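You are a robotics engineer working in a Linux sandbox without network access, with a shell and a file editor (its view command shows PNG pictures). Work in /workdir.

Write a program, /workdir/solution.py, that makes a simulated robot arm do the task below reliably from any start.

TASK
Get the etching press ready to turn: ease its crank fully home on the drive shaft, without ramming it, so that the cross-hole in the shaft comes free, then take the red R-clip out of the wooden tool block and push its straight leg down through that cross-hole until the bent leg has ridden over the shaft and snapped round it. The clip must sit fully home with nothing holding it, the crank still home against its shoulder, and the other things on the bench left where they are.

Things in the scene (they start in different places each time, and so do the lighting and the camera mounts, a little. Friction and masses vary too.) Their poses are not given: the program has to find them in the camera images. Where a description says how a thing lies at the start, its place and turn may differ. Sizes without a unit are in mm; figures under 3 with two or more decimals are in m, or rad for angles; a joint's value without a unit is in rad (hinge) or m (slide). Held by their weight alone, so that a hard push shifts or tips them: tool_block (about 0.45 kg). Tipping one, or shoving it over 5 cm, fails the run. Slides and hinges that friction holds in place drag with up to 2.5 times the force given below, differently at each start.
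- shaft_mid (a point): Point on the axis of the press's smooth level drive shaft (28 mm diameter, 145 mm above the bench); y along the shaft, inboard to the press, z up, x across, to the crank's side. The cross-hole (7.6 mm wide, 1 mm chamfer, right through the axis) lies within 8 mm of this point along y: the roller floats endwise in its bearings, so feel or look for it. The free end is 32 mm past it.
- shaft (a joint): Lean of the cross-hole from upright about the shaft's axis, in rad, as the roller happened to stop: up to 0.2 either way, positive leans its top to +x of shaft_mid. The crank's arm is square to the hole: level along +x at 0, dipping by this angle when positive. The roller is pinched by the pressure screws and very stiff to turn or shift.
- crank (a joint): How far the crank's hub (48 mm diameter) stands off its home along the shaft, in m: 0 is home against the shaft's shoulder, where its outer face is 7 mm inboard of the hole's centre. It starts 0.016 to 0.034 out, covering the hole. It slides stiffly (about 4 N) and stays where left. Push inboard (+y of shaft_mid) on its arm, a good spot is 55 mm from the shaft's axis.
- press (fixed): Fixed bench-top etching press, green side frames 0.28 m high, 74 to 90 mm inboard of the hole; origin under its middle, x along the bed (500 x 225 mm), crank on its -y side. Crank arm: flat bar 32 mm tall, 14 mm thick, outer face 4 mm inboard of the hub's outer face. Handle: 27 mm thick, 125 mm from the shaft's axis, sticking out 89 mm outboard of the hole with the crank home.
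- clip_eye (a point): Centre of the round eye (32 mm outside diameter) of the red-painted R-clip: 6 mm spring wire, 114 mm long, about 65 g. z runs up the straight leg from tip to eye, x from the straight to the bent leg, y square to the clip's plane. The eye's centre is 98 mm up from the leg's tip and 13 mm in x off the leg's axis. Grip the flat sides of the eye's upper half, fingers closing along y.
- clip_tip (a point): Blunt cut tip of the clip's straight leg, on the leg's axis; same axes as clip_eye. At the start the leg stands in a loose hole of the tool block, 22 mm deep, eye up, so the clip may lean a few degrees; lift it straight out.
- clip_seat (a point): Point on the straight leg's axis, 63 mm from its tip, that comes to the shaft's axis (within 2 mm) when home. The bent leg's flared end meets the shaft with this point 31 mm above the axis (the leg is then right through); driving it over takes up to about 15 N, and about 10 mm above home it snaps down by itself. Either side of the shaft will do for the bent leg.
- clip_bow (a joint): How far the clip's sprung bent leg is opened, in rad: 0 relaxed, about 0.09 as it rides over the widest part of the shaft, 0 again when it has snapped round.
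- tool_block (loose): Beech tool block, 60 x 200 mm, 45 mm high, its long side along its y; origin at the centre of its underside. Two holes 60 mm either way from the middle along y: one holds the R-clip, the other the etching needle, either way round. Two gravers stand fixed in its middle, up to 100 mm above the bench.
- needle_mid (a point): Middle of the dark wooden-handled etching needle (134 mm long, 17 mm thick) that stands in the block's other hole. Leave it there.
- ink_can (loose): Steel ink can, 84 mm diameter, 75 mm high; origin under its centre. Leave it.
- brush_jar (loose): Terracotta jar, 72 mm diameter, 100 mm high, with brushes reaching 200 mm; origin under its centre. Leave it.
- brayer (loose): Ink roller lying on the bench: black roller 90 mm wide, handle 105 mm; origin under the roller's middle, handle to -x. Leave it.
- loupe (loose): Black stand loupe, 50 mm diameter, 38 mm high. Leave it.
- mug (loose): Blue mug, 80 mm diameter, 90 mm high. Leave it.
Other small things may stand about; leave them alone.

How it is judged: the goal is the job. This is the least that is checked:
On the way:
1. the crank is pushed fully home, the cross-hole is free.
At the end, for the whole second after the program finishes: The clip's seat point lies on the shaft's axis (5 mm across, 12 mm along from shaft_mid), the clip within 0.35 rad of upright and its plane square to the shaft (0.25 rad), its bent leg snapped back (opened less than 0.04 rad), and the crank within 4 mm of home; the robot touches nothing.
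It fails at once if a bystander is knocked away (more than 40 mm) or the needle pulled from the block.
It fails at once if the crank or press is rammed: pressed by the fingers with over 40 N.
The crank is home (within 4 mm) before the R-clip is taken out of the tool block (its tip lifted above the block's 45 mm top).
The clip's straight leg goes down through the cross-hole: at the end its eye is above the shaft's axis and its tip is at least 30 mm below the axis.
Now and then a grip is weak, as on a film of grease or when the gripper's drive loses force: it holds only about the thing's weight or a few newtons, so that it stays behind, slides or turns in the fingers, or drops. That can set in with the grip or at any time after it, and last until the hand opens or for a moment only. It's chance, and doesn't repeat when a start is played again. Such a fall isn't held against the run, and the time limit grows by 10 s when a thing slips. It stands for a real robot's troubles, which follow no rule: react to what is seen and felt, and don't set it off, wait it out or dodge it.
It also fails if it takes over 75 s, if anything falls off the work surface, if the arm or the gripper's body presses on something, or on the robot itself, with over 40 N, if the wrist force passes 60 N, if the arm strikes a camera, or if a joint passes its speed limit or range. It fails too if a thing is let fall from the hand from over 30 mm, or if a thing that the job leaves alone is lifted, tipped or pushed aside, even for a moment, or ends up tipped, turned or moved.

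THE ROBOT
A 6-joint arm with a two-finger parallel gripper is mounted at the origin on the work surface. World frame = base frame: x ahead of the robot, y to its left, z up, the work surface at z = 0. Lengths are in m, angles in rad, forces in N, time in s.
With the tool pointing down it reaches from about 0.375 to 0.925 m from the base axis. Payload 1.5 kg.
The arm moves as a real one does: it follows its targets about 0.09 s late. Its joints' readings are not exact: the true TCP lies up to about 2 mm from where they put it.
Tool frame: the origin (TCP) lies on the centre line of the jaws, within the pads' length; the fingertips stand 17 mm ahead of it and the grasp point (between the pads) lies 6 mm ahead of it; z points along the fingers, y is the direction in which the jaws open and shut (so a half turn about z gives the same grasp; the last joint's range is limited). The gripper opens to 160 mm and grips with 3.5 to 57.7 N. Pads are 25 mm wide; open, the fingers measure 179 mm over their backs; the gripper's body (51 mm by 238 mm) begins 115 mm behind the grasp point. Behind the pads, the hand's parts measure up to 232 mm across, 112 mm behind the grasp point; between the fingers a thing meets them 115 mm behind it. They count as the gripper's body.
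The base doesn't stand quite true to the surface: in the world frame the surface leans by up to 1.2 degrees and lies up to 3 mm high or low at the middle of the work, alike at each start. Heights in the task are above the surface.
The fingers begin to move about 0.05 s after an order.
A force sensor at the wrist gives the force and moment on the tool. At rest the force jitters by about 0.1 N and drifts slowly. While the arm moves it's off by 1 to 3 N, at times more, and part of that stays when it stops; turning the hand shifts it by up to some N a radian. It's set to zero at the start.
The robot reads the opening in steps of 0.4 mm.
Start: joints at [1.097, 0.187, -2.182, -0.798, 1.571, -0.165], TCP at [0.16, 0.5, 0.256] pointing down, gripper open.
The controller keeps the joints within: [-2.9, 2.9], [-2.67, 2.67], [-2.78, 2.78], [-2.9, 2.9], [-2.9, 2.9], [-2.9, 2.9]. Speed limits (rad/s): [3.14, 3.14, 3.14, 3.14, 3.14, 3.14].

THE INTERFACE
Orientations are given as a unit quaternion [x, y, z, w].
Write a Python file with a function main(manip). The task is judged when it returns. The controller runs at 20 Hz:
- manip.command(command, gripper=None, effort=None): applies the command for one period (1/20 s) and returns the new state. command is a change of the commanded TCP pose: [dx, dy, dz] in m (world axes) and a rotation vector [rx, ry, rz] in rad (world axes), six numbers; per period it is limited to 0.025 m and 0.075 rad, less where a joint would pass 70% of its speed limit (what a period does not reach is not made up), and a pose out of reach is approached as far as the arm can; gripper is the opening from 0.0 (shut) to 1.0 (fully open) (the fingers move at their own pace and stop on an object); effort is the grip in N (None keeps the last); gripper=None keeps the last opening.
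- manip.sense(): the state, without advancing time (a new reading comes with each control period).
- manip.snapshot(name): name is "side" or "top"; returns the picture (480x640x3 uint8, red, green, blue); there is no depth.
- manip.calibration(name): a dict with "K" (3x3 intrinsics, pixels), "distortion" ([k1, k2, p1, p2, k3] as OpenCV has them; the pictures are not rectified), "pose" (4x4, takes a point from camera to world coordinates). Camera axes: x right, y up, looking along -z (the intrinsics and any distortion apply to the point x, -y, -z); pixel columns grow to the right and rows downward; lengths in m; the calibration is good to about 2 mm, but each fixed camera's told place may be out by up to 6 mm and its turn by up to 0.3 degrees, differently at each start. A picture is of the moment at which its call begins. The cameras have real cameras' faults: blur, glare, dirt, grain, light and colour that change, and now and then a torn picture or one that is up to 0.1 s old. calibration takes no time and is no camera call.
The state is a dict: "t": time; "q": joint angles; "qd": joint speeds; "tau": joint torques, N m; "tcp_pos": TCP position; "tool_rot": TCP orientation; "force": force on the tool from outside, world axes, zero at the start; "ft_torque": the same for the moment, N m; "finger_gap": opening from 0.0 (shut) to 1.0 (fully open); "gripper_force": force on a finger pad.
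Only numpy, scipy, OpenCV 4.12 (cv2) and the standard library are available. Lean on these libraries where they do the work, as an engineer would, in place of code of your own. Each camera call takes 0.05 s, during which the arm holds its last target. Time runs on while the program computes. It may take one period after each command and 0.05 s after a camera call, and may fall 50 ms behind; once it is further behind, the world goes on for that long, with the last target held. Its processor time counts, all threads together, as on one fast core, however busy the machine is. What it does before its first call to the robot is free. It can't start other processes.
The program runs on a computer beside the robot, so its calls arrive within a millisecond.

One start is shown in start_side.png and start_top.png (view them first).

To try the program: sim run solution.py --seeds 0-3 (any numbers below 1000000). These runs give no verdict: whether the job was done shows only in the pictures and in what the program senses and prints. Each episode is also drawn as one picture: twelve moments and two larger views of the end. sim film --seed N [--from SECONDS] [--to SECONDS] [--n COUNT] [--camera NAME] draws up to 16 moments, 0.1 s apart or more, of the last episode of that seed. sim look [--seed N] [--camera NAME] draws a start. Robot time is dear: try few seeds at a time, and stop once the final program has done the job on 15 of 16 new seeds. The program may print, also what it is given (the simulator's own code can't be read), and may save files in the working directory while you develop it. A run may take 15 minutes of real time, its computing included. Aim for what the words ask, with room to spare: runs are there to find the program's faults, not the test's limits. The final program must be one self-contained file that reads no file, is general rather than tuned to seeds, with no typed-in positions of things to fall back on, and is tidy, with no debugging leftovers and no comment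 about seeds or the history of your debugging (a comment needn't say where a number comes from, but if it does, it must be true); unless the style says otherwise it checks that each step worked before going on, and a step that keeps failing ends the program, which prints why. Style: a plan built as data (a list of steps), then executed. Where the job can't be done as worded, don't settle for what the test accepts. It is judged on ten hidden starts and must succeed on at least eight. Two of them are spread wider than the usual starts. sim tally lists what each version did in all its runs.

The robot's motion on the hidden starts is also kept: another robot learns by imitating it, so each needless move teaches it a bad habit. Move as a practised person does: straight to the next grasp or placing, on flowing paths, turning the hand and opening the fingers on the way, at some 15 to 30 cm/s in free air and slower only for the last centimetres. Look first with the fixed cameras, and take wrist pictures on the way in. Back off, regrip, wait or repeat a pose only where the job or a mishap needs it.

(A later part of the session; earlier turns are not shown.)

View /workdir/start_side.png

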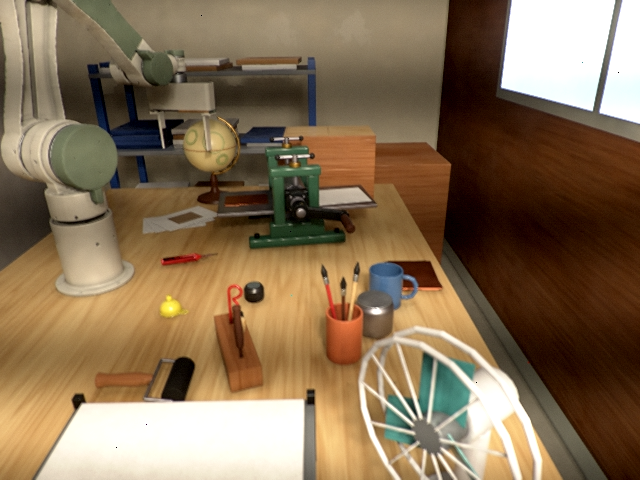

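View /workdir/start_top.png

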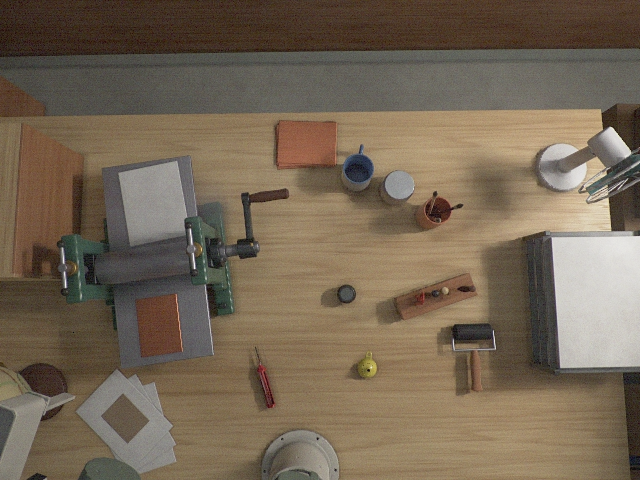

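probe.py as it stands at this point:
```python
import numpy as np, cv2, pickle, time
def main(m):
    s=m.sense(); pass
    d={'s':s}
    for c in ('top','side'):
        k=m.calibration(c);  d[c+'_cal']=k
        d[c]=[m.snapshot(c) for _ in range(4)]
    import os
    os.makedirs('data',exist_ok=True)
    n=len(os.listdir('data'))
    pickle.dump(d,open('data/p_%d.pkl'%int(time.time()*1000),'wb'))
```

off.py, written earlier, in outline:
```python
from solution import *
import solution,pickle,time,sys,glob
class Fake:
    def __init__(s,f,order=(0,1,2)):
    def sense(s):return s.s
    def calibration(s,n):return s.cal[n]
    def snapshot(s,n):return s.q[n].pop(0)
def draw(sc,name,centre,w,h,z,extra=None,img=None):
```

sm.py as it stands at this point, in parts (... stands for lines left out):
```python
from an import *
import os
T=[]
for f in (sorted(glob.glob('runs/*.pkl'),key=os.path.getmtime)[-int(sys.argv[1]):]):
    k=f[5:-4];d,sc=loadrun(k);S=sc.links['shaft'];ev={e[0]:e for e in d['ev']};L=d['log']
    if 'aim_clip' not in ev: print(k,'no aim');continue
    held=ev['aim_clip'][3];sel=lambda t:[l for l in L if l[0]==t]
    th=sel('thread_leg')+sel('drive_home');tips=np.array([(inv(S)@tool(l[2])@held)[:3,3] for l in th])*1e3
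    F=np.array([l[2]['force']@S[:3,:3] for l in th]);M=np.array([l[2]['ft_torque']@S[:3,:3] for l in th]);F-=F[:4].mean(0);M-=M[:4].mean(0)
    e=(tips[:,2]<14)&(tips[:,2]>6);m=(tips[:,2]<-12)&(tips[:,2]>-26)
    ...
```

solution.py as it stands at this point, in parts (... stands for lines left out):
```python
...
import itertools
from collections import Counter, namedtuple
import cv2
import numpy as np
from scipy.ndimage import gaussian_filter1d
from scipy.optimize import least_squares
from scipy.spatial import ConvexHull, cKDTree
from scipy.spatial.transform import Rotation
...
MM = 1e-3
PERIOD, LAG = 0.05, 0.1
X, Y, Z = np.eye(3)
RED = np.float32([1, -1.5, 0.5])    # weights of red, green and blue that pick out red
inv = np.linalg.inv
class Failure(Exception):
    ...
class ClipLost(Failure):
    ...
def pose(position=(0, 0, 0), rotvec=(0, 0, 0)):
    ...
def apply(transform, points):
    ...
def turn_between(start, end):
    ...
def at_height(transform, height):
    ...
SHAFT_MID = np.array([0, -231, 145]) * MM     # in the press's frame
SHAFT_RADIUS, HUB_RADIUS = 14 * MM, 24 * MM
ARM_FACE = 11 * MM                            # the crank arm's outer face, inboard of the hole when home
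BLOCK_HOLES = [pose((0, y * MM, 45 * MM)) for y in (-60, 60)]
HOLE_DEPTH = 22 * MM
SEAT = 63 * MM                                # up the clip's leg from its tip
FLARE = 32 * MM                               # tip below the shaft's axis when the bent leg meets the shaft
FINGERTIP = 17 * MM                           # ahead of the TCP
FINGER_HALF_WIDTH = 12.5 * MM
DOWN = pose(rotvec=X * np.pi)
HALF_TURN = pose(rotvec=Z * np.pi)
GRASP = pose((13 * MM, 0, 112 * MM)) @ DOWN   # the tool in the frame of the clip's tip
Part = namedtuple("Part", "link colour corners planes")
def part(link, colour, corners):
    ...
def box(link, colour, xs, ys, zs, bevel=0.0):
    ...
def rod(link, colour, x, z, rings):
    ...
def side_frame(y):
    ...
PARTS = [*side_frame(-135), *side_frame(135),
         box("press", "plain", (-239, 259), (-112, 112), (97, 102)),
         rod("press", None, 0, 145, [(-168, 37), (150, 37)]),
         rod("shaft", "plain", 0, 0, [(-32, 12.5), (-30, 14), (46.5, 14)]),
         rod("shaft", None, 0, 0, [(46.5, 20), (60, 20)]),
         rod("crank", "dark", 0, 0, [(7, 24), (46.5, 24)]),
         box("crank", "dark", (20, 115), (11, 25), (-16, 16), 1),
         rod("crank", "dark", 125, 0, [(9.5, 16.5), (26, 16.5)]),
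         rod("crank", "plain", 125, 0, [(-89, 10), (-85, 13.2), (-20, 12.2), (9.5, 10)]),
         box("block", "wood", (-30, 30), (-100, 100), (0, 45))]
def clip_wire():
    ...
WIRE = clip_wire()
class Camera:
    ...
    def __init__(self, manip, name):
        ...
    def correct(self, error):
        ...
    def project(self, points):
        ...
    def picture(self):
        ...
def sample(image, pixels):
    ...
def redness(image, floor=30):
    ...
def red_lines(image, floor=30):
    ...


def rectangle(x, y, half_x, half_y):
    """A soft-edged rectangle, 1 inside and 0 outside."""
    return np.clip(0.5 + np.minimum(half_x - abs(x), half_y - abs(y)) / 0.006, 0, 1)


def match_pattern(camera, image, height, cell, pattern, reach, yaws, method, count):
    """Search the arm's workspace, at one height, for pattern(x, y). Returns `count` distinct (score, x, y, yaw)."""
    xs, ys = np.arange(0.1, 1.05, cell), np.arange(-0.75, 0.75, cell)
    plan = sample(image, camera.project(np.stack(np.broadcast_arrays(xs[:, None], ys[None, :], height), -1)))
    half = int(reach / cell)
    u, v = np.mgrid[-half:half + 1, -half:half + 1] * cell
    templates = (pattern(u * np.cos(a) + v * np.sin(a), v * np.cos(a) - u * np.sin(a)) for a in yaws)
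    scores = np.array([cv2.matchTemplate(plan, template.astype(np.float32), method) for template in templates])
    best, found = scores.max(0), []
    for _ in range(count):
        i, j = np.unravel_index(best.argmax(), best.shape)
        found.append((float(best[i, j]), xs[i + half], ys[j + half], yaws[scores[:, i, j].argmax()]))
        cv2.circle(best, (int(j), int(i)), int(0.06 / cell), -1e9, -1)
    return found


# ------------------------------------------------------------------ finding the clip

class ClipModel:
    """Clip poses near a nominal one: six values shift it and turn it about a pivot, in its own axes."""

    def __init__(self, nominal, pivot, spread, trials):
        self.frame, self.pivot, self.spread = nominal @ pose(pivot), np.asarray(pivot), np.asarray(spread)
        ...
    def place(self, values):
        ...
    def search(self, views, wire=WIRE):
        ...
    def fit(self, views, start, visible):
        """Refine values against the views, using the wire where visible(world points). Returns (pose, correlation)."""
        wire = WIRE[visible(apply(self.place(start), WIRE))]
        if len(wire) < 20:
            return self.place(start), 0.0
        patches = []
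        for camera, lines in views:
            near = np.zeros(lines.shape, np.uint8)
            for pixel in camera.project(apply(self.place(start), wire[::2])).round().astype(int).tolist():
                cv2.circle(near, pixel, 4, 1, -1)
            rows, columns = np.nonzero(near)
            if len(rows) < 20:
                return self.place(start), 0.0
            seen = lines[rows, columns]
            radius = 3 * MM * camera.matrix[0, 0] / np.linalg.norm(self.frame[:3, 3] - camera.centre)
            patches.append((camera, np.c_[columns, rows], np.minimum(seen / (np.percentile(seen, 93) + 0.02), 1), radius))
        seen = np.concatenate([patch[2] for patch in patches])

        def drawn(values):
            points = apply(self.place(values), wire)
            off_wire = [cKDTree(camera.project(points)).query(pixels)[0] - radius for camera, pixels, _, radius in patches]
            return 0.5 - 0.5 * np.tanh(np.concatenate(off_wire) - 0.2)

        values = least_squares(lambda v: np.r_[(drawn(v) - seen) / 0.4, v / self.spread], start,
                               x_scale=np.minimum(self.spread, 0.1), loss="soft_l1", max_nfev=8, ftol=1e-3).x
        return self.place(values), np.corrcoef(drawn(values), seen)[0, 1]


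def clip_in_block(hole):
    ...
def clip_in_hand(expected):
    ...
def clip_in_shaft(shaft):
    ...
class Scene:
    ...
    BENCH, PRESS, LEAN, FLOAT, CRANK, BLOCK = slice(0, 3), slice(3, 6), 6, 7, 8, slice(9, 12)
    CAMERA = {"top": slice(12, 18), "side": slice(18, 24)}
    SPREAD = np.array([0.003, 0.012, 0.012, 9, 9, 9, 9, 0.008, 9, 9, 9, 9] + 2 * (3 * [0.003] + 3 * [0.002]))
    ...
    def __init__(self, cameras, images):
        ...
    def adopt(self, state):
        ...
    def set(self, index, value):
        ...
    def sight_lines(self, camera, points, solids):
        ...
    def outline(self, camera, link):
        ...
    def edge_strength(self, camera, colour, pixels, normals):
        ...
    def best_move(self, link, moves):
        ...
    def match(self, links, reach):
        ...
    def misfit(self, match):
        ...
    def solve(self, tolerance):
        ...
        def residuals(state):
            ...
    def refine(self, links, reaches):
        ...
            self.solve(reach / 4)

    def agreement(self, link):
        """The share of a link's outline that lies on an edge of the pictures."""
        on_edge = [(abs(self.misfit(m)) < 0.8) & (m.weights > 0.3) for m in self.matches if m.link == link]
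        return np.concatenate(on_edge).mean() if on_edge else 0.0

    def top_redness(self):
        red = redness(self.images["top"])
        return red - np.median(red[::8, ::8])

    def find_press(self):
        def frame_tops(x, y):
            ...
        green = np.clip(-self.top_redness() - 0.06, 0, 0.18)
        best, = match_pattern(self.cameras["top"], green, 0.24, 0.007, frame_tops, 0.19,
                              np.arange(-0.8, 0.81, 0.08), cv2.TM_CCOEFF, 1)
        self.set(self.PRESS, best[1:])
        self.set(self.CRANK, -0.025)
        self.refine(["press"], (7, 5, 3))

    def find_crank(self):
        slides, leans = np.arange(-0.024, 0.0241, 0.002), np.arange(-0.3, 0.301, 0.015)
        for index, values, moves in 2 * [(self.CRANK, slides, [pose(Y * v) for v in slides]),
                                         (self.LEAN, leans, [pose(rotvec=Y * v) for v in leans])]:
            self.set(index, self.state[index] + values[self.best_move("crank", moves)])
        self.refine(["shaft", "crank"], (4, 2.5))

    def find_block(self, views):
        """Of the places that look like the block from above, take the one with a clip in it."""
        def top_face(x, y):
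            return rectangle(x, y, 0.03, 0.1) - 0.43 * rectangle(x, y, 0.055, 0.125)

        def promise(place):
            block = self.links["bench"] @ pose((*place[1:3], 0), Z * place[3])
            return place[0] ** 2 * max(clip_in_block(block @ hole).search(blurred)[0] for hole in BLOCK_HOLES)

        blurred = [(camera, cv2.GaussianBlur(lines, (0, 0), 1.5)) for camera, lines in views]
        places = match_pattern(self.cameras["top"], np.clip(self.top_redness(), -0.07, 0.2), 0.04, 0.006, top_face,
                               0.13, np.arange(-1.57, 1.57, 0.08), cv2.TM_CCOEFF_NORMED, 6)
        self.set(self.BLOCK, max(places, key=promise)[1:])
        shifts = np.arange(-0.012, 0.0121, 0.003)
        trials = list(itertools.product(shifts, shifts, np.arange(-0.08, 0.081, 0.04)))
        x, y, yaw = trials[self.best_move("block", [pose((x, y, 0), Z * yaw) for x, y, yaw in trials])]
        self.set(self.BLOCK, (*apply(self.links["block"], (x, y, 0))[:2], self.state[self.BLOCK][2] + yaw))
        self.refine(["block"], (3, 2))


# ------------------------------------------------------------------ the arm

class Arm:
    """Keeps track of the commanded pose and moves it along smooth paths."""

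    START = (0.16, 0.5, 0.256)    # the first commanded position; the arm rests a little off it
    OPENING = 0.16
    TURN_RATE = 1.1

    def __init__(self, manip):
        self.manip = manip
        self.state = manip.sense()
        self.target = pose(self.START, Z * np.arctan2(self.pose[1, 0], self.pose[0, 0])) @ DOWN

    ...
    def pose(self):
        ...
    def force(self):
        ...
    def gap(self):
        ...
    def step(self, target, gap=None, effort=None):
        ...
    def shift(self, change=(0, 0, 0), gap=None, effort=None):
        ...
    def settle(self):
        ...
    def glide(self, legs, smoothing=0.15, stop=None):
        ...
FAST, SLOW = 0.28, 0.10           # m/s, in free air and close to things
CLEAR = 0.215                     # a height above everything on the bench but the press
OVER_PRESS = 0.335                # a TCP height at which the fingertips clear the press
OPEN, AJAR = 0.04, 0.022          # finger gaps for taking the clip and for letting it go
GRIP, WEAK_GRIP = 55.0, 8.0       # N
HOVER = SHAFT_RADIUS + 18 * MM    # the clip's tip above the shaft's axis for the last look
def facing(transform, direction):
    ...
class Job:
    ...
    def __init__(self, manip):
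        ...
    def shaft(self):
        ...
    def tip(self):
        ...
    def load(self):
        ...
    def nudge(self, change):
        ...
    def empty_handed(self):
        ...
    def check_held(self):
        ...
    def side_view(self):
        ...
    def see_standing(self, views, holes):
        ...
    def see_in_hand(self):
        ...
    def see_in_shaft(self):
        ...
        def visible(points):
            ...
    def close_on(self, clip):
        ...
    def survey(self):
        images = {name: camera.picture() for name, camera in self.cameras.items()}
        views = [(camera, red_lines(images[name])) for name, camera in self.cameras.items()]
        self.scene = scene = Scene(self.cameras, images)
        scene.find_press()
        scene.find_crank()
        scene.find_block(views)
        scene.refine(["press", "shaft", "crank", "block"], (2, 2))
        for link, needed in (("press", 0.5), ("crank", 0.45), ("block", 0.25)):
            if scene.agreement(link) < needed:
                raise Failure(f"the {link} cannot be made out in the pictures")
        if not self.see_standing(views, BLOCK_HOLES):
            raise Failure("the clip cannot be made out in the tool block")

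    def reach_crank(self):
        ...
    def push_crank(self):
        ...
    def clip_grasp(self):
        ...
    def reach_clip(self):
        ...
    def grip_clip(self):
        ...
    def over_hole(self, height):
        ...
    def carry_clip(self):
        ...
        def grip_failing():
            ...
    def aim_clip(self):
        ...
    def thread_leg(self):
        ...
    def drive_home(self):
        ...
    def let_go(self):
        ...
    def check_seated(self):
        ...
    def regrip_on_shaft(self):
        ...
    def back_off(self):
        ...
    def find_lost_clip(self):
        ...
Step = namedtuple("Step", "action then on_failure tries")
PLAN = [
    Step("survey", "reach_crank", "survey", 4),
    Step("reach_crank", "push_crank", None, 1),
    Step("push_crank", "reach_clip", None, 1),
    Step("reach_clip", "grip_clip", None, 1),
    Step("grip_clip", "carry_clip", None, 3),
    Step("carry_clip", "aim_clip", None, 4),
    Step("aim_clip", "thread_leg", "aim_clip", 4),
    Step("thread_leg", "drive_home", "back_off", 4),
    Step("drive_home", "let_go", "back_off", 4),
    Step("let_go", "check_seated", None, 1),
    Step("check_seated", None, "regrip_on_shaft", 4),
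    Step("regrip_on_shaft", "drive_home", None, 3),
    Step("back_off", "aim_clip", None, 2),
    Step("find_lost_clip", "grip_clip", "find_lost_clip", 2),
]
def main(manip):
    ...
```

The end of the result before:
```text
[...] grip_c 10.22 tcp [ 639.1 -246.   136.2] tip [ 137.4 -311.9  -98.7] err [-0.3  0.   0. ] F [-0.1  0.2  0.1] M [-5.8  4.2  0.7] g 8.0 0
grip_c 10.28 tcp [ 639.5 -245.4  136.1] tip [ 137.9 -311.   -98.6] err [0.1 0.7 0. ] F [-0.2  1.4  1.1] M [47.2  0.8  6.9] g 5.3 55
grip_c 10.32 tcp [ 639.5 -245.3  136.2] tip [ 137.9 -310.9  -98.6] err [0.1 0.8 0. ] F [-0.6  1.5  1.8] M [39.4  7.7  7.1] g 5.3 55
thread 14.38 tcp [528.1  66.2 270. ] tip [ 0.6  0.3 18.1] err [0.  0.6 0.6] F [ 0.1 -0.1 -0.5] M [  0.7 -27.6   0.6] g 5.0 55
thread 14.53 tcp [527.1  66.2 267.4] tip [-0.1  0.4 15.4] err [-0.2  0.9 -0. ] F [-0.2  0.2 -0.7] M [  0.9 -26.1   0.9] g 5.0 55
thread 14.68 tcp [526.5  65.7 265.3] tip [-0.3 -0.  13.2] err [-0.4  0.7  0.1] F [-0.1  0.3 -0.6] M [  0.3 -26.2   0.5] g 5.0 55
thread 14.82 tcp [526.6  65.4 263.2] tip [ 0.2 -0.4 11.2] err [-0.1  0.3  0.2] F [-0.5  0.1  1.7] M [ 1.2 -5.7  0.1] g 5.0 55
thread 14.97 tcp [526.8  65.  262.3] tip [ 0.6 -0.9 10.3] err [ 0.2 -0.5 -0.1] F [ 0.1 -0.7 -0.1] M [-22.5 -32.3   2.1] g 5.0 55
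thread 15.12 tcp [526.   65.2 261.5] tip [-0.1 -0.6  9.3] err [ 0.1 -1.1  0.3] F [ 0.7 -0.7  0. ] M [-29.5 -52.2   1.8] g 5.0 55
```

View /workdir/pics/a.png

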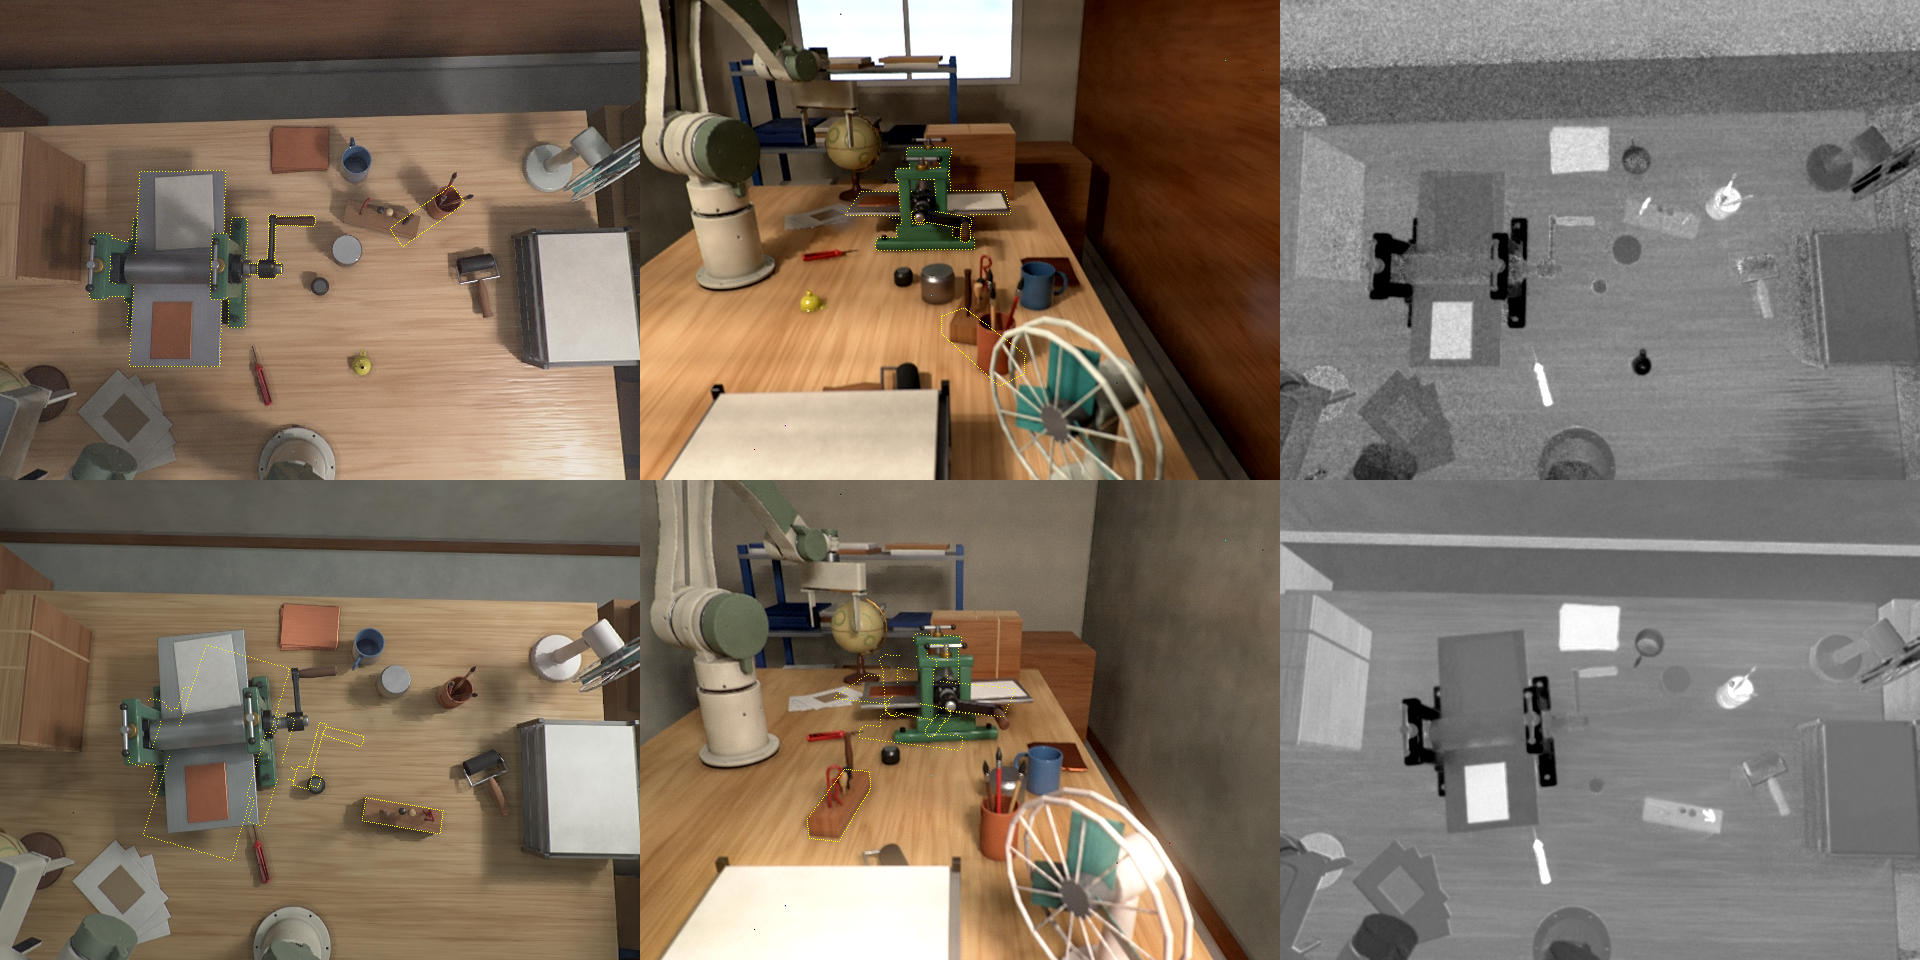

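```bash
cd /workdir; sed -i 's/range(4)/range(3)/' probe.py; for s in $(seq 28 75); do sim run probe.py --seeds $s-$s >/dev/null; mv data/p_* data/s$s.pkl; done; python3 - <<'E'
import pickle,cv2,numpy as np
T=[cv2.resize(pickle.load(open(f'/workdir/data/s{i}.pkl','rb'))['top'][0][100:460,0:560,::-1],None,fx=.55,fy=.55,interpolation=cv2.INTER_AREA) for i in range(28,76)]
cv2.imwrite('/workdir/pics/c.png',np.vstack([np.hstack(T[i:i+6]) for i in range(0,48,6)]))
E
```

View /workdir/pics/c.png

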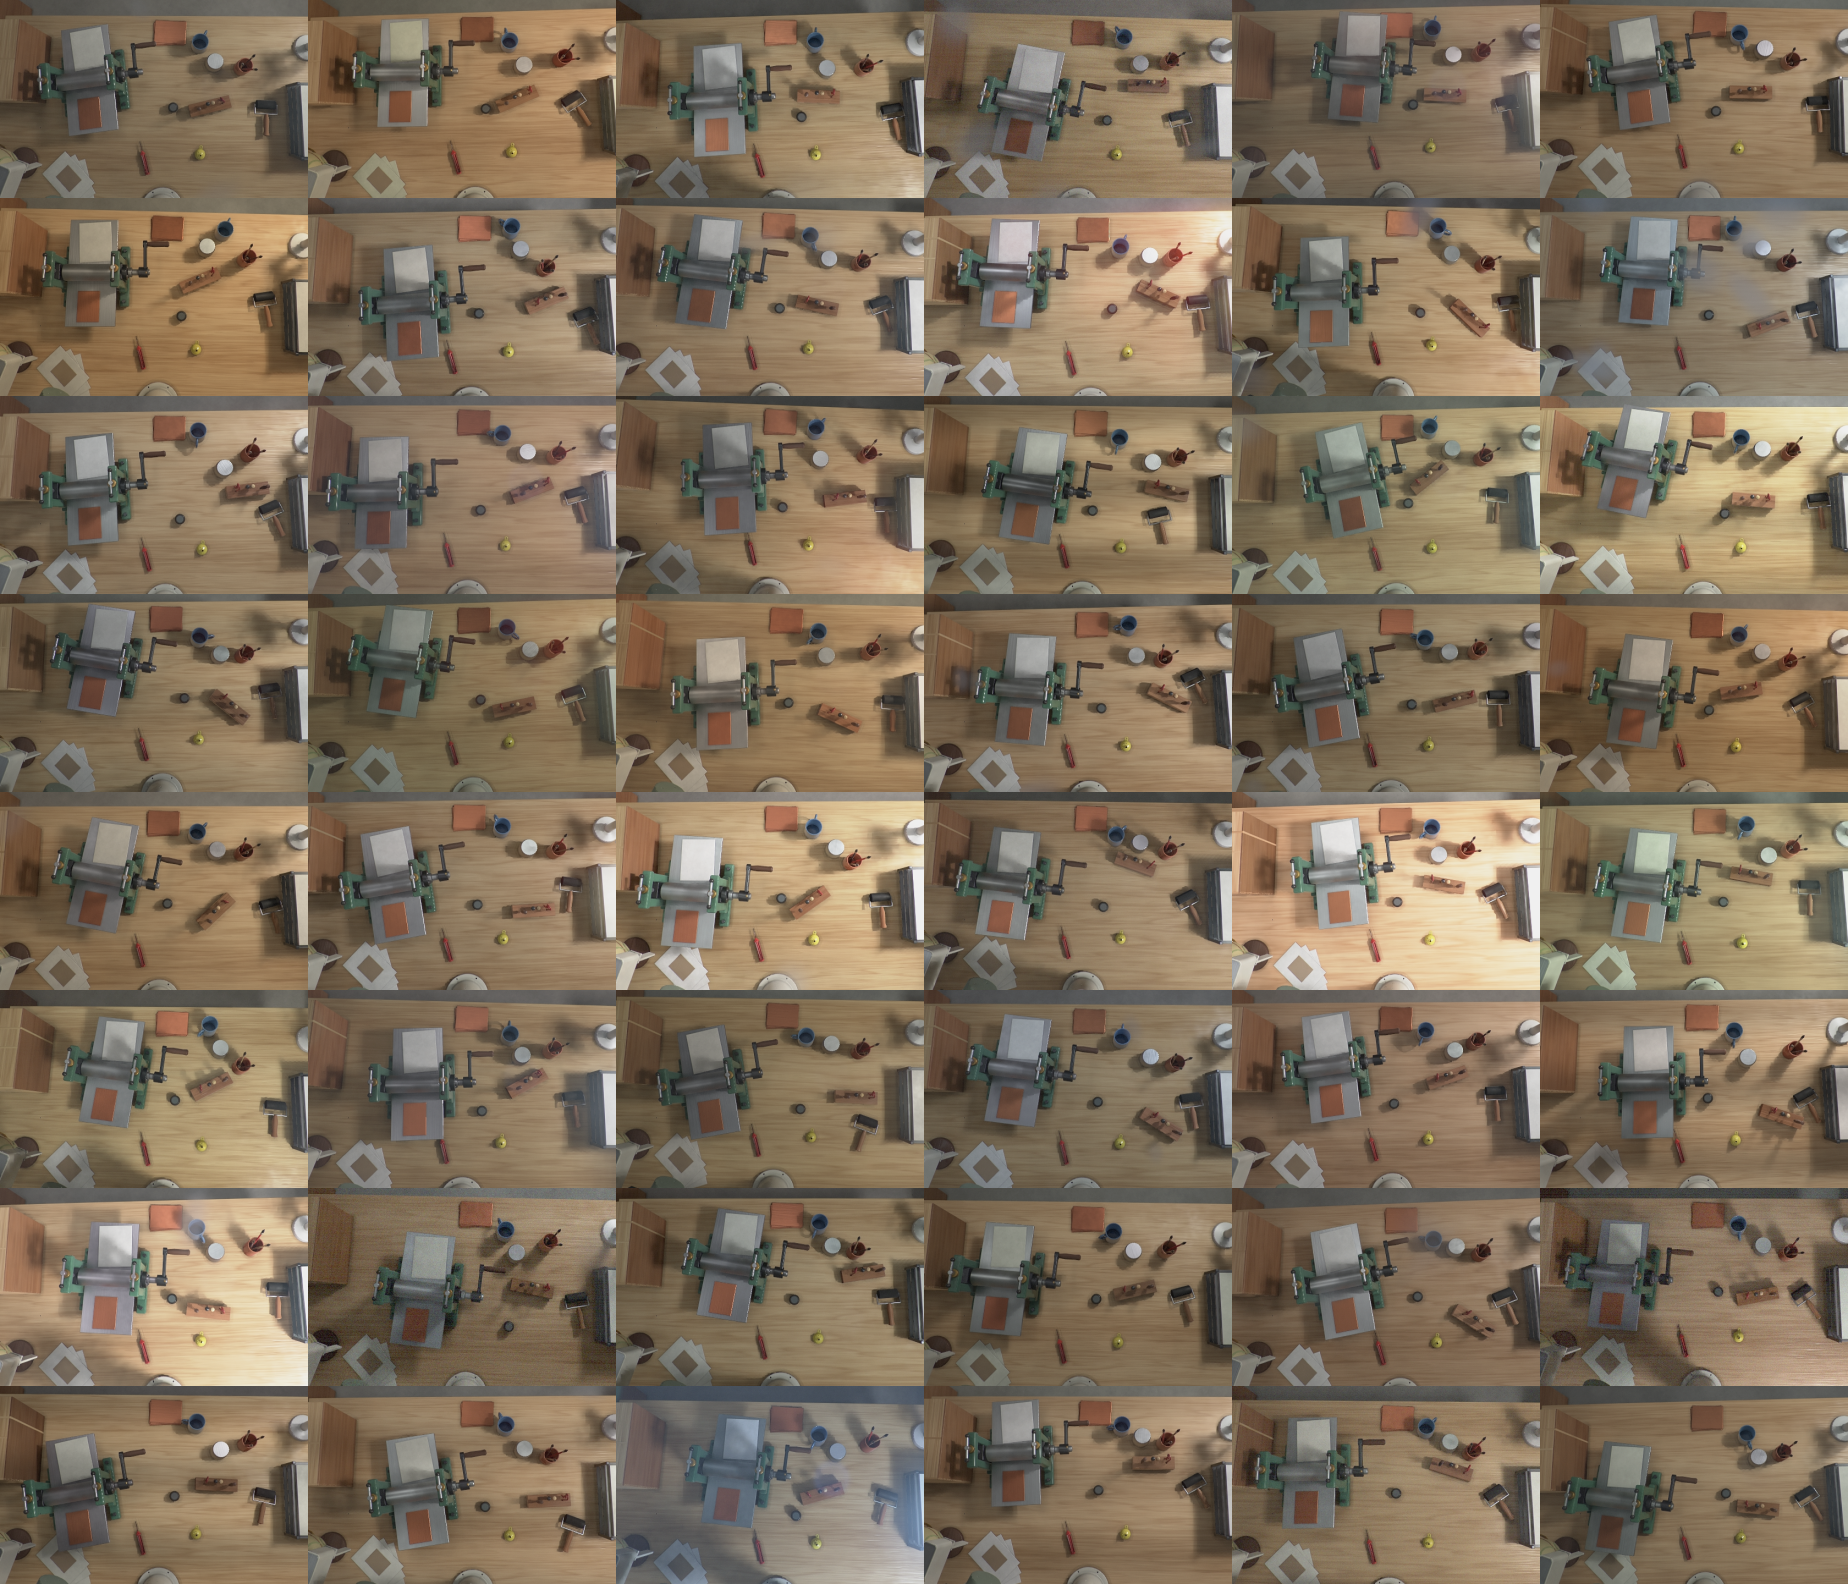

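```bash
cd /workdir; python3 - <<'E'
s=open('solution.py').read()
a=s.index("def match_pattern");b=s.index("# ------------------------------------------------------------------ finding the clip")
s=s[:a]+'''class Workspace:
    """A level grid over all that the arm can reach, for searching pictures as if seen from straight above."""

    def __init__(self, cell):
        self.cell, self.xs, self.ys = cell, np.arange(0.1, 1.05, cell), np.arange(-0.75, 0.75, cell)

    def view(self, camera, image, height):
        grid = np.stack(np.broadcast_arrays(self.xs[:, None], self.ys[None, :], height), -1)
        return sample(image, camera.project(grid))

    def search(self, layers, reach, yaws, count):
        """The `count` best distinct (x, y, yaw) for layers of (view, pattern(x, y), OpenCV matching method)."""
        half = int(reach / self.cell)
        u, v = np.mgrid[-half:half + 1, -half:half + 1].astype(np.float32) * self.cell
        turned = [(u * np.cos(yaw) + v * np.sin(yaw), v * np.cos(yaw) - u * np.sin(yaw)) for yaw in yaws]
        scores = np.array([sum(cv2.matchTemplate(view, np.float32(pattern(x, y)), method) for view, pattern, method in layers)
                           for x, y in turned])
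        best, found = scores.max(0), []
        for _ in range(count):
            i, j = np.unravel_index(best.argmax(), best.shape)
            found.append((self.xs[i + half], self.ys[j + half], yaws[scores[:, i, j].argmax()]))
            cv2.circle(best, (int(j), int(i)), int(0.04 / self.cell), -1e9, -1)
        return found


'''+s[b:]
a=s.index("    def top_redness");b=s.index("    def find_crank")
s=s[:a]+'''    def local_redness(self, name):
        red = redness(self.images[name])
        return red - cv2.blur(np.clip(red, -0.1, 0.4), (121, 121))

    def find_press(self):
        """Try the places where both cameras see green at the frames' tops and feet. Returns whether one fits."""
        def layer(height, half_x, half_y):
            top, side = (space.view(camera, green[name], height) for name, camera in self.cameras.items())
            return (top * (side + 0.05), lambda x, y: rectangle(x, abs(y) - 0.135, half_x, half_y)
                    - 0.25 * rectangle(x, abs(y) - 0.135, half_x + 0.04, half_y + 0.02), cv2.TM_CCORR)

        space = Workspace(0.008)
        green = {name: np.clip(-self.local_redness(name) - 0.06, 0, 0.15) for name in self.cameras}
        layers = [layer(0.235, 0.074, 0.02), layer(0.02, 0.149, 0.021)]
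        for place in space.search(layers, 0.22, np.arange(-0.8, 0.81, 0.08), 4):
            self.adopt(np.zeros(24))
            self.set(self.PRESS, place)
            self.set(self.CRANK, -0.025)
            self.try_places("press", self.PRESS)
            self.refine(["press"], (5, 3, 2))
            if self.agreement("press") > 0.5:
                return True
        return False

    def try_places(self, link, index):
        """Shift and turn a link a little on the bench, to where its outline fits best."""
        shifts = np.arange(-0.012, 0.0121, 0.004)
        trials = list(itertools.product(shifts, shifts, np.arange(-0.07, 0.071, 0.035)))
        x, y, yaw = trials[self.best_move(link, [pose((x, y, 0), Z * yaw) for x, y, yaw in trials])]
        self.set(index, (*apply(self.links[link], (x, y, 0))[:2], self.state[index][2] + yaw))

'''+s[b:]
s=s.replace('''        self.refine(["shaft", "crank"], (4, 2.5))
''','''        self.refine(["shaft", "crank"], (4, 2.5))
        return self.agreement("crank") > 0.4
''')
a=s.index("    def find_block");b=s.index("# ------------------------------------------------------------------ the arm")
s=s[:a]+'''    def find_block(self, views):
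        """Try the places that look like the block from above and have something thin and red over a hole."""
        def top_face(x, y):
            return rectangle(x, y, 0.03, 0.1) - 0.43 * rectangle(x, y, 0.055, 0.125)

        def over_holes(x, y):
            return 0.012 * rectangle(x, abs(y) - 0.06, 0.025, 0.015)

        space, top = Workspace(0.006), self.cameras["top"]
        widened = [(camera, cv2.dilate(lines, np.ones((3, 3)))) for camera, lines in views]
        red_in_both = np.mean([np.minimum(*(space.view(camera, lines, height) for camera, lines in widened))
                               for height in (0.1, 0.115, 0.13)], axis=0)
        layers = [(space.view(top, np.clip(self.local_redness("top"), -0.05, 0.15), 0.04), top_face, cv2.TM_CCOEFF_NORMED),
                  (np.clip(red_in_both / 0.2 - 0.4, 0, 1), over_holes, cv2.TM_CCORR)]
        start, tried = self.state.copy(), []
        for place in space.search(layers, 0.13, np.arange(-1.57, 1.57, 0.08), 10):
            self.adopt(start)
            self.set(self.BLOCK, place)
            self.try_places("block", self.BLOCK)
            self.refine(["block"], (3, 2))
            tried.append((self.agreement("block"), self.state))
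            if tried[-1][0] > 0.65:
                break
        agreement, state = max(tried, key=lambda attempt: attempt[0])
        self.adopt(state)
        return agreement > 0.35


'''+s[b:]
a=s.index("        scene.find_press()");b=s.index("        if not self.see_standing(views, BLOCK_HOLES)")
s=s[:a]+'''        if not (scene.find_press() and scene.find_crank()):
            raise Failure("the press and its crank cannot be made out in the pictures")
        if not scene.find_block(views):
            raise Failure("the tool block cannot be made out in the pictures")
        scene.refine(["press", "shaft", "crank", "block"], (2, 2))
'''+s[b:]
a=s.index("        values = least_squares(lambda v");b=s.index("        return self.place(values), np.corr")
s=s[:a]+'''        def residuals(change):
            return np.r_[(drawn(start + change) - seen) / 0.4, (start + change) / self.spread]

        values = start + least_squares(residuals, np.zeros(6), x_scale=np.minimum(self.spread, 0.1), loss="soft_l1",
                                       max_nfev=10, ftol=1e-4).x
'''+s[b:]
open('solution.py','w').write(s)
E
cat > t6.py <<'E'
from off import *
import os
fs=sorted(glob.glob('data/s*.pkl'),key=lambda f:int(f[6:-4]))+[f for f in sorted(glob.glob('runs/*.pkl'),key=os.path.getmtime)[12:28]] if len(sys.argv)<2 else sys.argv[1:]
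tp=Scene.try_places;N=[]
def tp2(s,l,i):
    x=s.state[i].copy();tp(s,l,i);N.append((l,x))
Scene.try_places=tp2
fit=ClipModel.fit;Q=[]
def fit2(s,*a):
    o=fit(s,*a);Q.append(o[1]);return o
ClipModel.fit=fit2;B=[]
for f in fs:
    N.clear();Q.clear();j=Job(Fake(f));t=time.process_time();msg=''
    try:j.survey()
    except Failure as e: msg=e
    sc=j.scene;st=j.standing if j.standing is not None else np.eye(4)
    print(f[5:-4],[sum(n[0]==l for n in N) for l in('press','block')],np.array([sc.agreement(l) for l in('press','shaft','crank','block')]+Q)*100,'P0',(N[0][1]-sc.state[3:6])*1e3,'slide %.0f float %.0f lean %.2f'%((sc.state[8]-sc.state[7])*1e3,sc.state[7]*1e3,sc.state[6]),'blk',sc.state[9:12]*1e3,'clip',apply(st,[0,0,.022])*1e3,'%.2f'%np.arctan2(st[1,0],st[0,0]),'t%.2f'%(time.process_time()-t),msg)
E
export OPENBLAS_NUM_THREADS=1; python3 t6.py
```

```text
s0 [1, 1] [82.5 86.7 83.1 90.8 89.5] P0 [  1.8 -10.6 -45.5] slide -28 float 5 lean 0.17 blk [ 415.2 -198.8  528.4] clip [ -0.7 -63.2  46. ] 0.28 t0.27 
s1 [1, 1] [76.  65.5 80.2 76.4 74.8] P0 [ -4.   -3.3 -19.7] slide -32 float -3 lean -0.02 blk [ 481.5 -213.8   31.3] clip [ 2.8 58.6 44.6] -0.26 t0.27 
s2 [1, 1] [81.5 96.9 81.9 76.2 85.8] P0 [-3.6 -5.9 41.5] slide -27 float -2 lean 0.19 blk [ 484.4 -341.3 -189.8] clip [ 1.  59.2 45.6] -0.27 t0.25 
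s3 [1, 1] [85.2 80.6 75.6 85.9 94.2] P0 [ -3.2  -4.  -32.1] slide -26 float -6 lean -0.00 blk [ 548.1 -360.1  131.8] clip [  0.4 -61.8  44.6] 0.29 t0.24 
s4 [1, 1] [86.6 77.8 72.9 82.8 91.3] P0 [-2.   1.2  8.9] slide -38 float -2 lean 0.16 blk [ 553.2 -231.3  716.5] clip [ -0.  -61.4  44.9] 0.59 t0.23 
s5 [1, 1] [85.2 83.3 85.4 84.2 92.2] P0 [ 0.3 -9.  -0.5] slide -17 float -0 lean -0.10 blk [ 564.9 -217.2  410.3] clip [ -1.  -61.6  44.7] 0.07 t0.22 
s6 [1, 1] [78.3 83.9 80.4 85.6 93.8] P0 [  0.3 -10.3 -33.5] slide -28 float 7 lean 0.06 blk [ 410.1 -202.7 -355.6] clip [ 0.5 57.9 44.5] 0.33 t0.24 
s7 [1, 1] [85.4 90.3 78.9 89.1 89.2] P0 [-6.2 -5.2 26.5] slide -17 float -3 lean 0.16 blk [ 421.9 -248.5 -215.6] clip [ 0.6 59.  44.5] -0.05 t0.25 
s8 [1, 1] [83.4 93.5 92.5 71.1 92.9] P0 [  1.9  -3.  -34.2] slide -25 float 6 lean -0.03 blk [ 464.7 -376.8 -332.4] clip [  0.6 -59.9  45.1] 0.25 t0.23 
s9 [1, 1] [83.6 90.6 84.6 76.4 78.2] P0 [ 0.6 -4.3 -4.2] slide -21 float -3 lean -0.12 blk [ 499.8 -382.9  198.3] clip [ 1.5 60.8 43.5] -0.24 t0.25 
s10 [1, 1] [88.8 87.1 77.5 90.4 73.5] P0 [ -3.3  -4.6 -18.2] slide -29 float -0 lean -0.13 blk [ 508.8 -270.7  174.2] clip [ 1.1 57.5 44.8] 0.39 t0.26 
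s11 [1, 10] [85.3 83.9 84.8 84.5 91.6] P0 [-2.5 -1.4 -3.3] slide -20 float -2 lean -0.18 blk [ 427.3 -393.1 -681.5] clip [ 0.9 60.1 45.8] -0.26 t0.45 
s28 [1, 1] [83.  87.5 85.9 93.2 87.4] P0 [-1.5 -2.8 11.1] slide -18 float 6 lean 0.13 blk [ 479.2 -218.7  245.5] clip [  0.1 -64.6  47. ] 0.57 t0.25 
s29 [1, 1] [83.1 86.7 75.9 90.6 92.7] P0 [-3.1 -7.5  2.6] slide -18 float 7 lean 0.04 blk [ 499.6 -209.   378.9] clip [ -0.4 -62.9  45. ] -0.12 t0.25 
s30 [1, 1] [89.3 84.4 78.4 85.4 88.6] P0 [-1.7 -4.8 39.1] slide -22 float 4 lean 0.15 blk [ 521.4 -199.9  -64. ] clip [ -0.2 -61.6  45.2] -0.09 t0.26 
s31 [1, 0] [68.5 56.2 36.9  0. ] P0 [7.4 0.2 6. ] slide -19 float 7 lean 0.35 blk [0. 0. 0.] clip [ 0.  0. 22.] 0.00 t0.12 the press and its crank cannot be made out in the pictures
s32 [1, 1] [ 86.7 100.   76.7  92.9  86. ] P0 [ 1.1 -0.  18. ] slide -19 float -2 lean 0.00 blk [ 496.3 -247.3  -73.5] clip [  0.4 -62.   44.7] 0.38 t0.24 
s33 [1, 1] [85.2 96.9 79.8 87.  89.5] P0 [ -0.7  -4.7 -11. ] slide -29 float -0 lean 0.13 blk [ 516.2 -228.4    3.4] clip [  1.3 -62.5  44.6] 0.47 t0.23 
s34 [1, 1] [87.6 80.  79.9 88.  93. ] P0 [ -1.7  -8.6 -21.9] slide -33 float -3 lean -0.15 blk [ 584.4 -192.3  410.4] clip [ -1.4 -62.7  45.2] -0.15 t0.23 
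s35 [1, 1] [87.  90.3 84.3 86.  83.1] P0 [-2.3 -3.4  7.9] slide -32 float 5 lean -0.12 blk [ 484.9 -359.6  375.7] clip [ 0.8 56.7 45.5] -0.52 t0.25 
s36 [1, 1] [86.2 96.8 78.4 86.7 80.1] P0 [ -1.1  -6.  -52. ] slide -21 float -3 lean 0.19 blk [ 455.5 -216.2 -202.1] clip [ 1.4 59.4 44.7] -0.29 t0.25 
s37 [1, 1] [82.2 67.7 83.9 84.  94.4] P0 [  0.3  -8.2 -23.2] slide -35 float -0 lean 0.07 blk [ 522.9 -330.  -439.8] clip [ 1.4 59.1 45.1] 0.10 t0.26 
s38 [1, 1] [84.7 96.6 80.4 91.1 88.6] P0 [-0.3 -6.  26.3] slide -32 float 8 lean -0.18 blk [ 387.1 -349.1 -750.2] clip [  0.2 -59.6  44.7] -0.20 t0.25 
s39 [1, 1] [91.9 96.7 80.6 93.7 78. ] P0 [-4.1 -3.8 -4. ] slide -19 float 1 lean 0.12 blk [ 368.2 -334.7  345.3] clip [ 0.2 59.8 45. ] -0.35 t0.23 
s40 [1, 1] [82.6 96.4 81.6 77.9 79.1] P0 [-4.4 -9.9  3.7] slide -34 float -1 lean -0.13 blk [ 530.4 -401.   104.9] clip [ 0.4 60.2 46.2] 0.07 t0.23 
s41 [1, 1] [ 83.6 100.   80.8  88.4  93. ] P0 [ -4.   -3.8 -24.4] slide -32 float 5 lean -0.14 blk [ 507.7 -300.3  366. ] clip [ -0.1 -61.6  45.9] -0.48 t0.23 
s42 [1, 1] [82.6 87.5 75.4 82.4 72.6] P0 [-0.3 -1.9 -9.2] slide -26 float -0 lean -0.11 blk [ 478.7 -345.9  147.1] clip [ 1.5 58.8 44.6] -0.51 t0.26 
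s43 [1, 1] [88.3 81.8 82.8 68.3 86.6] P0 [ -6.7   2.4 -30.4] slide -18 float -2 lean -0.03 blk [ 521.3 -389.9 -224.4] clip [ 0.4 59.2 43.3] 0.06 t0.26 
s44 [1, 1] [ 83.1 100.   81.2  88.5  92.2] P0 [ -4.7  -4.8 -28.5] slide -20 float -5 lean 0.14 blk [ 590.6 -176.1  647.9] clip [-1.  58.4 44.5] 0.29 t0.24 
s45 [1, 1] [65.8 48.3 60.6 84.3 85.9] P0 [ 2.7 -8.  27.6] slide -30 float 6 lean 0.06 blk [ 472.4 -239.5  -84.6] clip [ -1.1 -62.9  44.4] 0.27 t0.24 
s46 [1, 1] [86.8 96.8 77.7 86.  86.1] P0 [-7.3 -9.9 11.3] slide -19 float 3 lean 0.05 blk [ 408.6 -323.9 -687.3] clip [ 2.1 59.  45.2] -0.12 t0.24 
s47 [1, 1] [85.2 90.6 85.4 89.9 75. ] P0 [-3.8 -5.  -0.6] slide -19 float 6 lean -0.05 blk [ 418.9 -200.4  178. ] clip [ 0.8 59.  45.1] 0.14 t0.24 
s48 [1, 1] [88.3 96.8 73.2 90.4 91.2] P0 [ 0.  -3.5  3.2] slide -27 float 3 lean 0.15 blk [ 381.  -288.8 -399.1] clip [ 1.4 59.6 44.9] -0.41 t0.25 
s49 [1, 1] [ 85.6 100.   84.2  77.1  93.7] P0 [-7.7 -2.1 15.2] slide -27 float 0 lean -0.15 blk [ 477.2 -388.4 -489.2] clip [ 1.1 59.  45.3] -0.02 t0.23 
s50 [1, 1] [83.9 90.9 83.3 90.7 90.5] P0 [ -3.2  -8.6 -30.3] slide -18 float -4 lean 0.07 blk [ 456.3 -303.2  240.8] clip [  0.9 -63.6  45.6] -0.45 t0.24 
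s51 [1, 1] [80.3 93.3 82.  93.5 92.3] P0 [-2.1 -2.9 33.4] slide -31 float 5 lean -0.10 blk [ 517.4 -191.8  150.6] clip [  0.7 -62.5  45.3] -0.15 t0.26 
s52 [1, 1] [87.  87.9 85.  86.3 89.7] P0 [-4.  -4.  38.3] slide -24 float 1 lean 0.19 blk [ 416.6 -275.5  724.1] clip [ -1.5 -62.2  45.3] 0.60 t0.27 
s53 [1, 1] [88.2 93.8 89.2 89.4 90.7] P0 [-4.2 -9.9 -1.1] slide -32 float 1 lean 0.13 blk [ 384.7 -328.    34. ] clip [  1.  -61.6  45.1] 0.56 t0.23 
s54 [1, 1] [88.1 68.8 87.3 92.7 84.6] P0 [ 0.3 -6.1 -6.4] slide -35 float -2 lean 0.05 blk [ 433.7 -161.5  595.6] clip [ -1.8 -63.1  45.4] 0.24 t0.23 
s55 [1, 1] [90.9 93.3 78.8 73.  91.3] P0 [-9.9 -5.8 27.5] slide -30 float -0 lean 0.11 blk [ 611.1 -243.4 -314.1] clip [  2.  -62.5  46. ] -0.47 t0.24 
s56 [1, 1] [88.7 93.3 87.7 82.7 84.2] P0 [ 2.  -1.5 -9.2] slide -27 float 0 lean -0.08 blk [ 518.9 -255.1 -202.4] clip [ 1.2 58.2 43.4] 0.35 t0.25 
s57 [1, 1] [85.1 87.5 84.3 90.7 83.7] P0 [ -0.5  -3.3 -26. ] slide -23 float 3 lean -0.13 blk [ 570.1 -224.  -184.8] clip [ 1.7 58.3 44.4] -0.05 t0.24 
s58 [1, 1] [85.8 90.3 82.8 77.  85.8] P0 [  3.1  -7.4 -45.9] slide -21 float 4 lean -0.12 blk [ 532.8 -223.4  476. ] clip [-0.9 57.7 44.1] -0.26 t0.26 
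s59 [1, 1] [90.8 93.9 74.8 88.4 91.2] P0 [-5.9 -2.5 33.6] slide -24 float 3 lean 0.12 blk [ 534.6 -299.   510.9] clip [ -0.7 -62.9  45.1] 0.30 t0.25 
s60 [1, 1] [83.7 96.6 80.6 79.4 92.5] P0 [  5.3  -7.4 -36.4] slide -34 float 6 lean 0.03 blk [ 448.2 -390.9  -35.9] clip [  0.4 -61.   46.1] 0.12 t0.25 
s61 [1, 1] [87.7 93.3 89.7 83.1 91.6] P0 [  0.6  -8.2 -38.4] slide -28 float -4 lean -0.07 blk [ 346.  -372.3 -563.1] clip [-0.6 60.5 44.6] -0.18 t0.23 
s62 [1, 1] [ 88.8 100.   82.2  88.6  87.2] P0 [-3.1 -0.4 32.5] slide -25 float 7 lean 0.13 blk [ 545.6 -275.7  313.5] clip [ 0.6 58.1 44.7] -0.31 t0.24 
s63 [1, 1] [81.9 83.9 79.1 72.5 89.8] P0 [-3.8 -1.7 -2.6] slide -23 float -4 lean -0.11 blk [ 355.6 -397.4 -333.2] clip [ 0.7 59.7 44.1] -0.21 t0.24 
s64 [1, 1] [85.2 96.7 81.5 90.4 93.5] P0 [ 2.3 -1.6 -8.1] slide -34 float 6 lean -0.15 blk [ 388.6 -211.8 -133.2] clip [  1.1 -63.1  45.1] 0.46 t0.25 
s65 [1, 10] [85.1 62.5 78.  62.  93.5] P0 [ 1.5 -3.6  8.9] slide -33 float -2 lean 0.03 blk [ 490.1 -299.9 -175.2] clip [  0.5 -61.5  45.2] 0.43 t0.41 
s66 [1, 1] [88.3 84.8 81.2 87.2 77.3] P0 [ -2.6  -6.7 -13.4] slide -20 float 1 lean -0.15 blk [ 559.1 -391.   157.7] clip [ 0.  58.9 44.6] -0.59 t0.25 
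s67 [1, 1] [83.3 76.7 81.5 81.9 72.8] P0 [-5.7 -0.  -6.2] slide -21 float -4 lean 0.10 blk [ 497.  -253.9  225.7] clip [ 0.9 58.2 44.5] -0.40 t0.25 
s68 [1, 10] [84.9 97.  84.1 65.1 86.7] P0 [  1.3  -0.6 -10.1] slide -19 float 4 lean 0.13 blk [ 351.6 -348.  -579.1] clip [-0.1 61.5 43.6] -0.52 t0.44 
s69 [1, 1] [78.6 82.8 88.1 83.6 74.7] P0 [ -6.9 -10.7   1.1] slide -25 float 6 lean -0.12 blk [ 449.1 -266.4  186.2] clip [ 1.7 57.8 44.4] -0.44 t0.25 
s70 [1, 1] [83.1 93.5 83.7 89.4 83.4] P0 [ -1.   -2.  -24.6] slide -20 float 3 lean -0.00 blk [ 489.  -266.8  -42.6] clip [ 1.4 57.3 45.1] -0.31 t0.26 
s71 [1, 1] [ 88.9 100.   83.4  95.8  84.7] P0 [-6.2 -5.7  7.9] slide -17 float 0 lean -0.08 blk [ 416.6 -361.8   41.8] clip [ -0.2 -61.5  45.9] -0.04 t0.26 
s72 [1, 1] [82.1 97.1 75.6 82.3 74.5] P0 [ 1.1  0.6 13.4] slide -19 float 6 lean 0.10 blk [ 486.9 -202.8  281.1] clip [ 0.7 57.5 44.9] 0.51 t0.23 
s73 [1, 2] [80.5 96.8 82.6 81.9 92.3] P0 [-3.4 -2.7 15.3] slide -26 float -5 lean 0.19 blk [ 595.1 -315.3   -5.4] clip [  1.  -61.8  45.3] 0.32 t0.24 
s74 [1, 2] [84.3 83.9 84.2 86.6 92.8] P0 [ -2.7  -9.8 -23.6] slide -21 float -0 lean -0.11 blk [ 597.2 -289.  -300.5] clip [  0.8 -60.8  44.8] -0.23 t0.25 
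s75 [1, 1] [83.1 90.3 85.5 86.8 86.2] P0 [ -6.5  -8.9 -15.7] slide -31 float -1 lean 0.12 blk [ 393.6 -259.4 -122. ] clip [-0.  58.8 45.3] 0.08 t0.24 
6119 [1, 1] [80.9 90.6 89.1 85.9 80.1] P0 [-4.5 -3.4 17.5] slide -18 float 6 lean -0.12 blk [ 515.6 -224.8  213.4] clip [ 1.1 58.8 44.3] 0.06 t0.23 
67746 [1, 1] [86.7 93.5 83.4 76.7 74.6] P0 [-6.4  0.7 21.2] slide -30 float 1 lean -0.14 blk [ 437.4 -400.5  248.6] clip [ 0.9 60.8 45.3] -0.58 t0.25 
91033 [1, 1] [87.3 83.9 77.8 94.9 91.1] P0 [-1.  -7.3  0.3] slide -26 float 5 lean 0.06 blk [ 434.9 -357.4   77.3] clip [  0.1 -61.1  45.6] 0.40 t0.24 
36227 [1, 1] [88.6 83.9 84.6 82.3 74.5] P0 [ -3.7  -5.4 -42. ] slide -26 float 3 lean 0.11 blk [ 588.6 -186.5  -18.1] clip [-1.7 60.2 44.4] -0.34 t0.26 
75664 [1, 1] [77.4 90.  89.8 77.3 83.8] P0 [-6.7 -5.8 18.7] slide -21 float 6 lean -0.02 blk [ 513.1 -312.3  -40. ] clip [ 1.5 57.5 46.2] 0.46 t0.23 
3054 [1, 1] [81.3 75.  84.  76.  82.3] P0 [-1.9 -4.5 36.6] slide -18 float 7 lean -0.04 blk [ 569.1 -247.   -83.6] clip [ 0.6 61.  44.2] -0.24 t0.24 
366 [1, 1] [87.9 80.6 77.8 68.1 88.2] P0 [ 1.5 -8.5 -1.2] slide -19 float -4 lean -0.09 blk [ 385.1 -414.5 -141.6] clip [ 1.1 58.3 45.5] 0.49 t0.24 
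30088 [1, 1] [85.3 90.6 87.  89.9 92.1] P0 [-3.  -4.1 12. ] slide -31 float -3 lean 0.08 blk [ 385.  -295.1  -92.8] clip [  0.7 -60.6  45.3] 0.19 t0.25 
13984 [1, 1] [84.6 96.8 81.1 80.3 85.2] P0 [  0.   -0.8 -39.6] slide -27 float 4 lean -0.07 blk [ 541.2 -190.    -1.5] clip [  1.2 -64.1  44.6] 0.48 t0.25 
42285 [1, 1] [84.4 83.3 81.2 73.2 84.8] P0 [-3.3 -3.3 20.6] slide -32 float -1 lean 0.19 blk [ 639.7 -298.   201.7] clip [-0.2 57.2 44.3] -0.53 t0.25 
17163 [1, 1] [86.6 93.3 79.1 89.5 93. ] P0 [ -0.9 -10.4 -23.2] slide -20 float -6 lean 0.17 blk [ 547.2 -253.3  525.2] clip [ -1.6 -63.1  44.8] -0.16 t0.26 
19998 [1, 1] [86.6 84.8 80.  83.9 86.6] P0 [ -1.2  -5.9 -11.1] slide -18 float 3 lean -0.02 blk [ 572.6 -246.2  227.3] clip [ 2.1 58.7 43.8] 0.09 t0.26 
68802 [1, 10] [86.4 80.  83.6 65.8 83.2] P0 [-3.  -6.1 26. ] slide -25 float -3 lean 0.19 blk [ 640.4 -241.5 -260.6] clip [ 0.2 59.7 44.5] -0.47 t0.42 
2728 [1, 1] [86.6 97.  81.6 83.8 93.1] P0 [-9.2 -7.  41.2] slide -28 float 6 lean 0.18 blk [ 340.5 -282.8 -149.4] clip [  1.  -61.8  44.7] 0.50 t0.25 
15362 [1, 1] [83.7 90.9 84.2 92.  73.4] P0 [-5.  -4.6  4.3] slide -25 float 6 lean 0.13 blk [ 452.7 -328.1 -136.6] clip [ 0.4 59.  45.9] -0.14 t0.23 
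58337 [1, 1] [ 88.6 100.   82.8  83.4  84.1] P0 [-2.2  1.8 -4.2] slide -28 float 5 lean 0.03 blk [ 520.  -231.8  -75.7] clip [ 0.9 59.6 44.9] -0.37 t0.20
```

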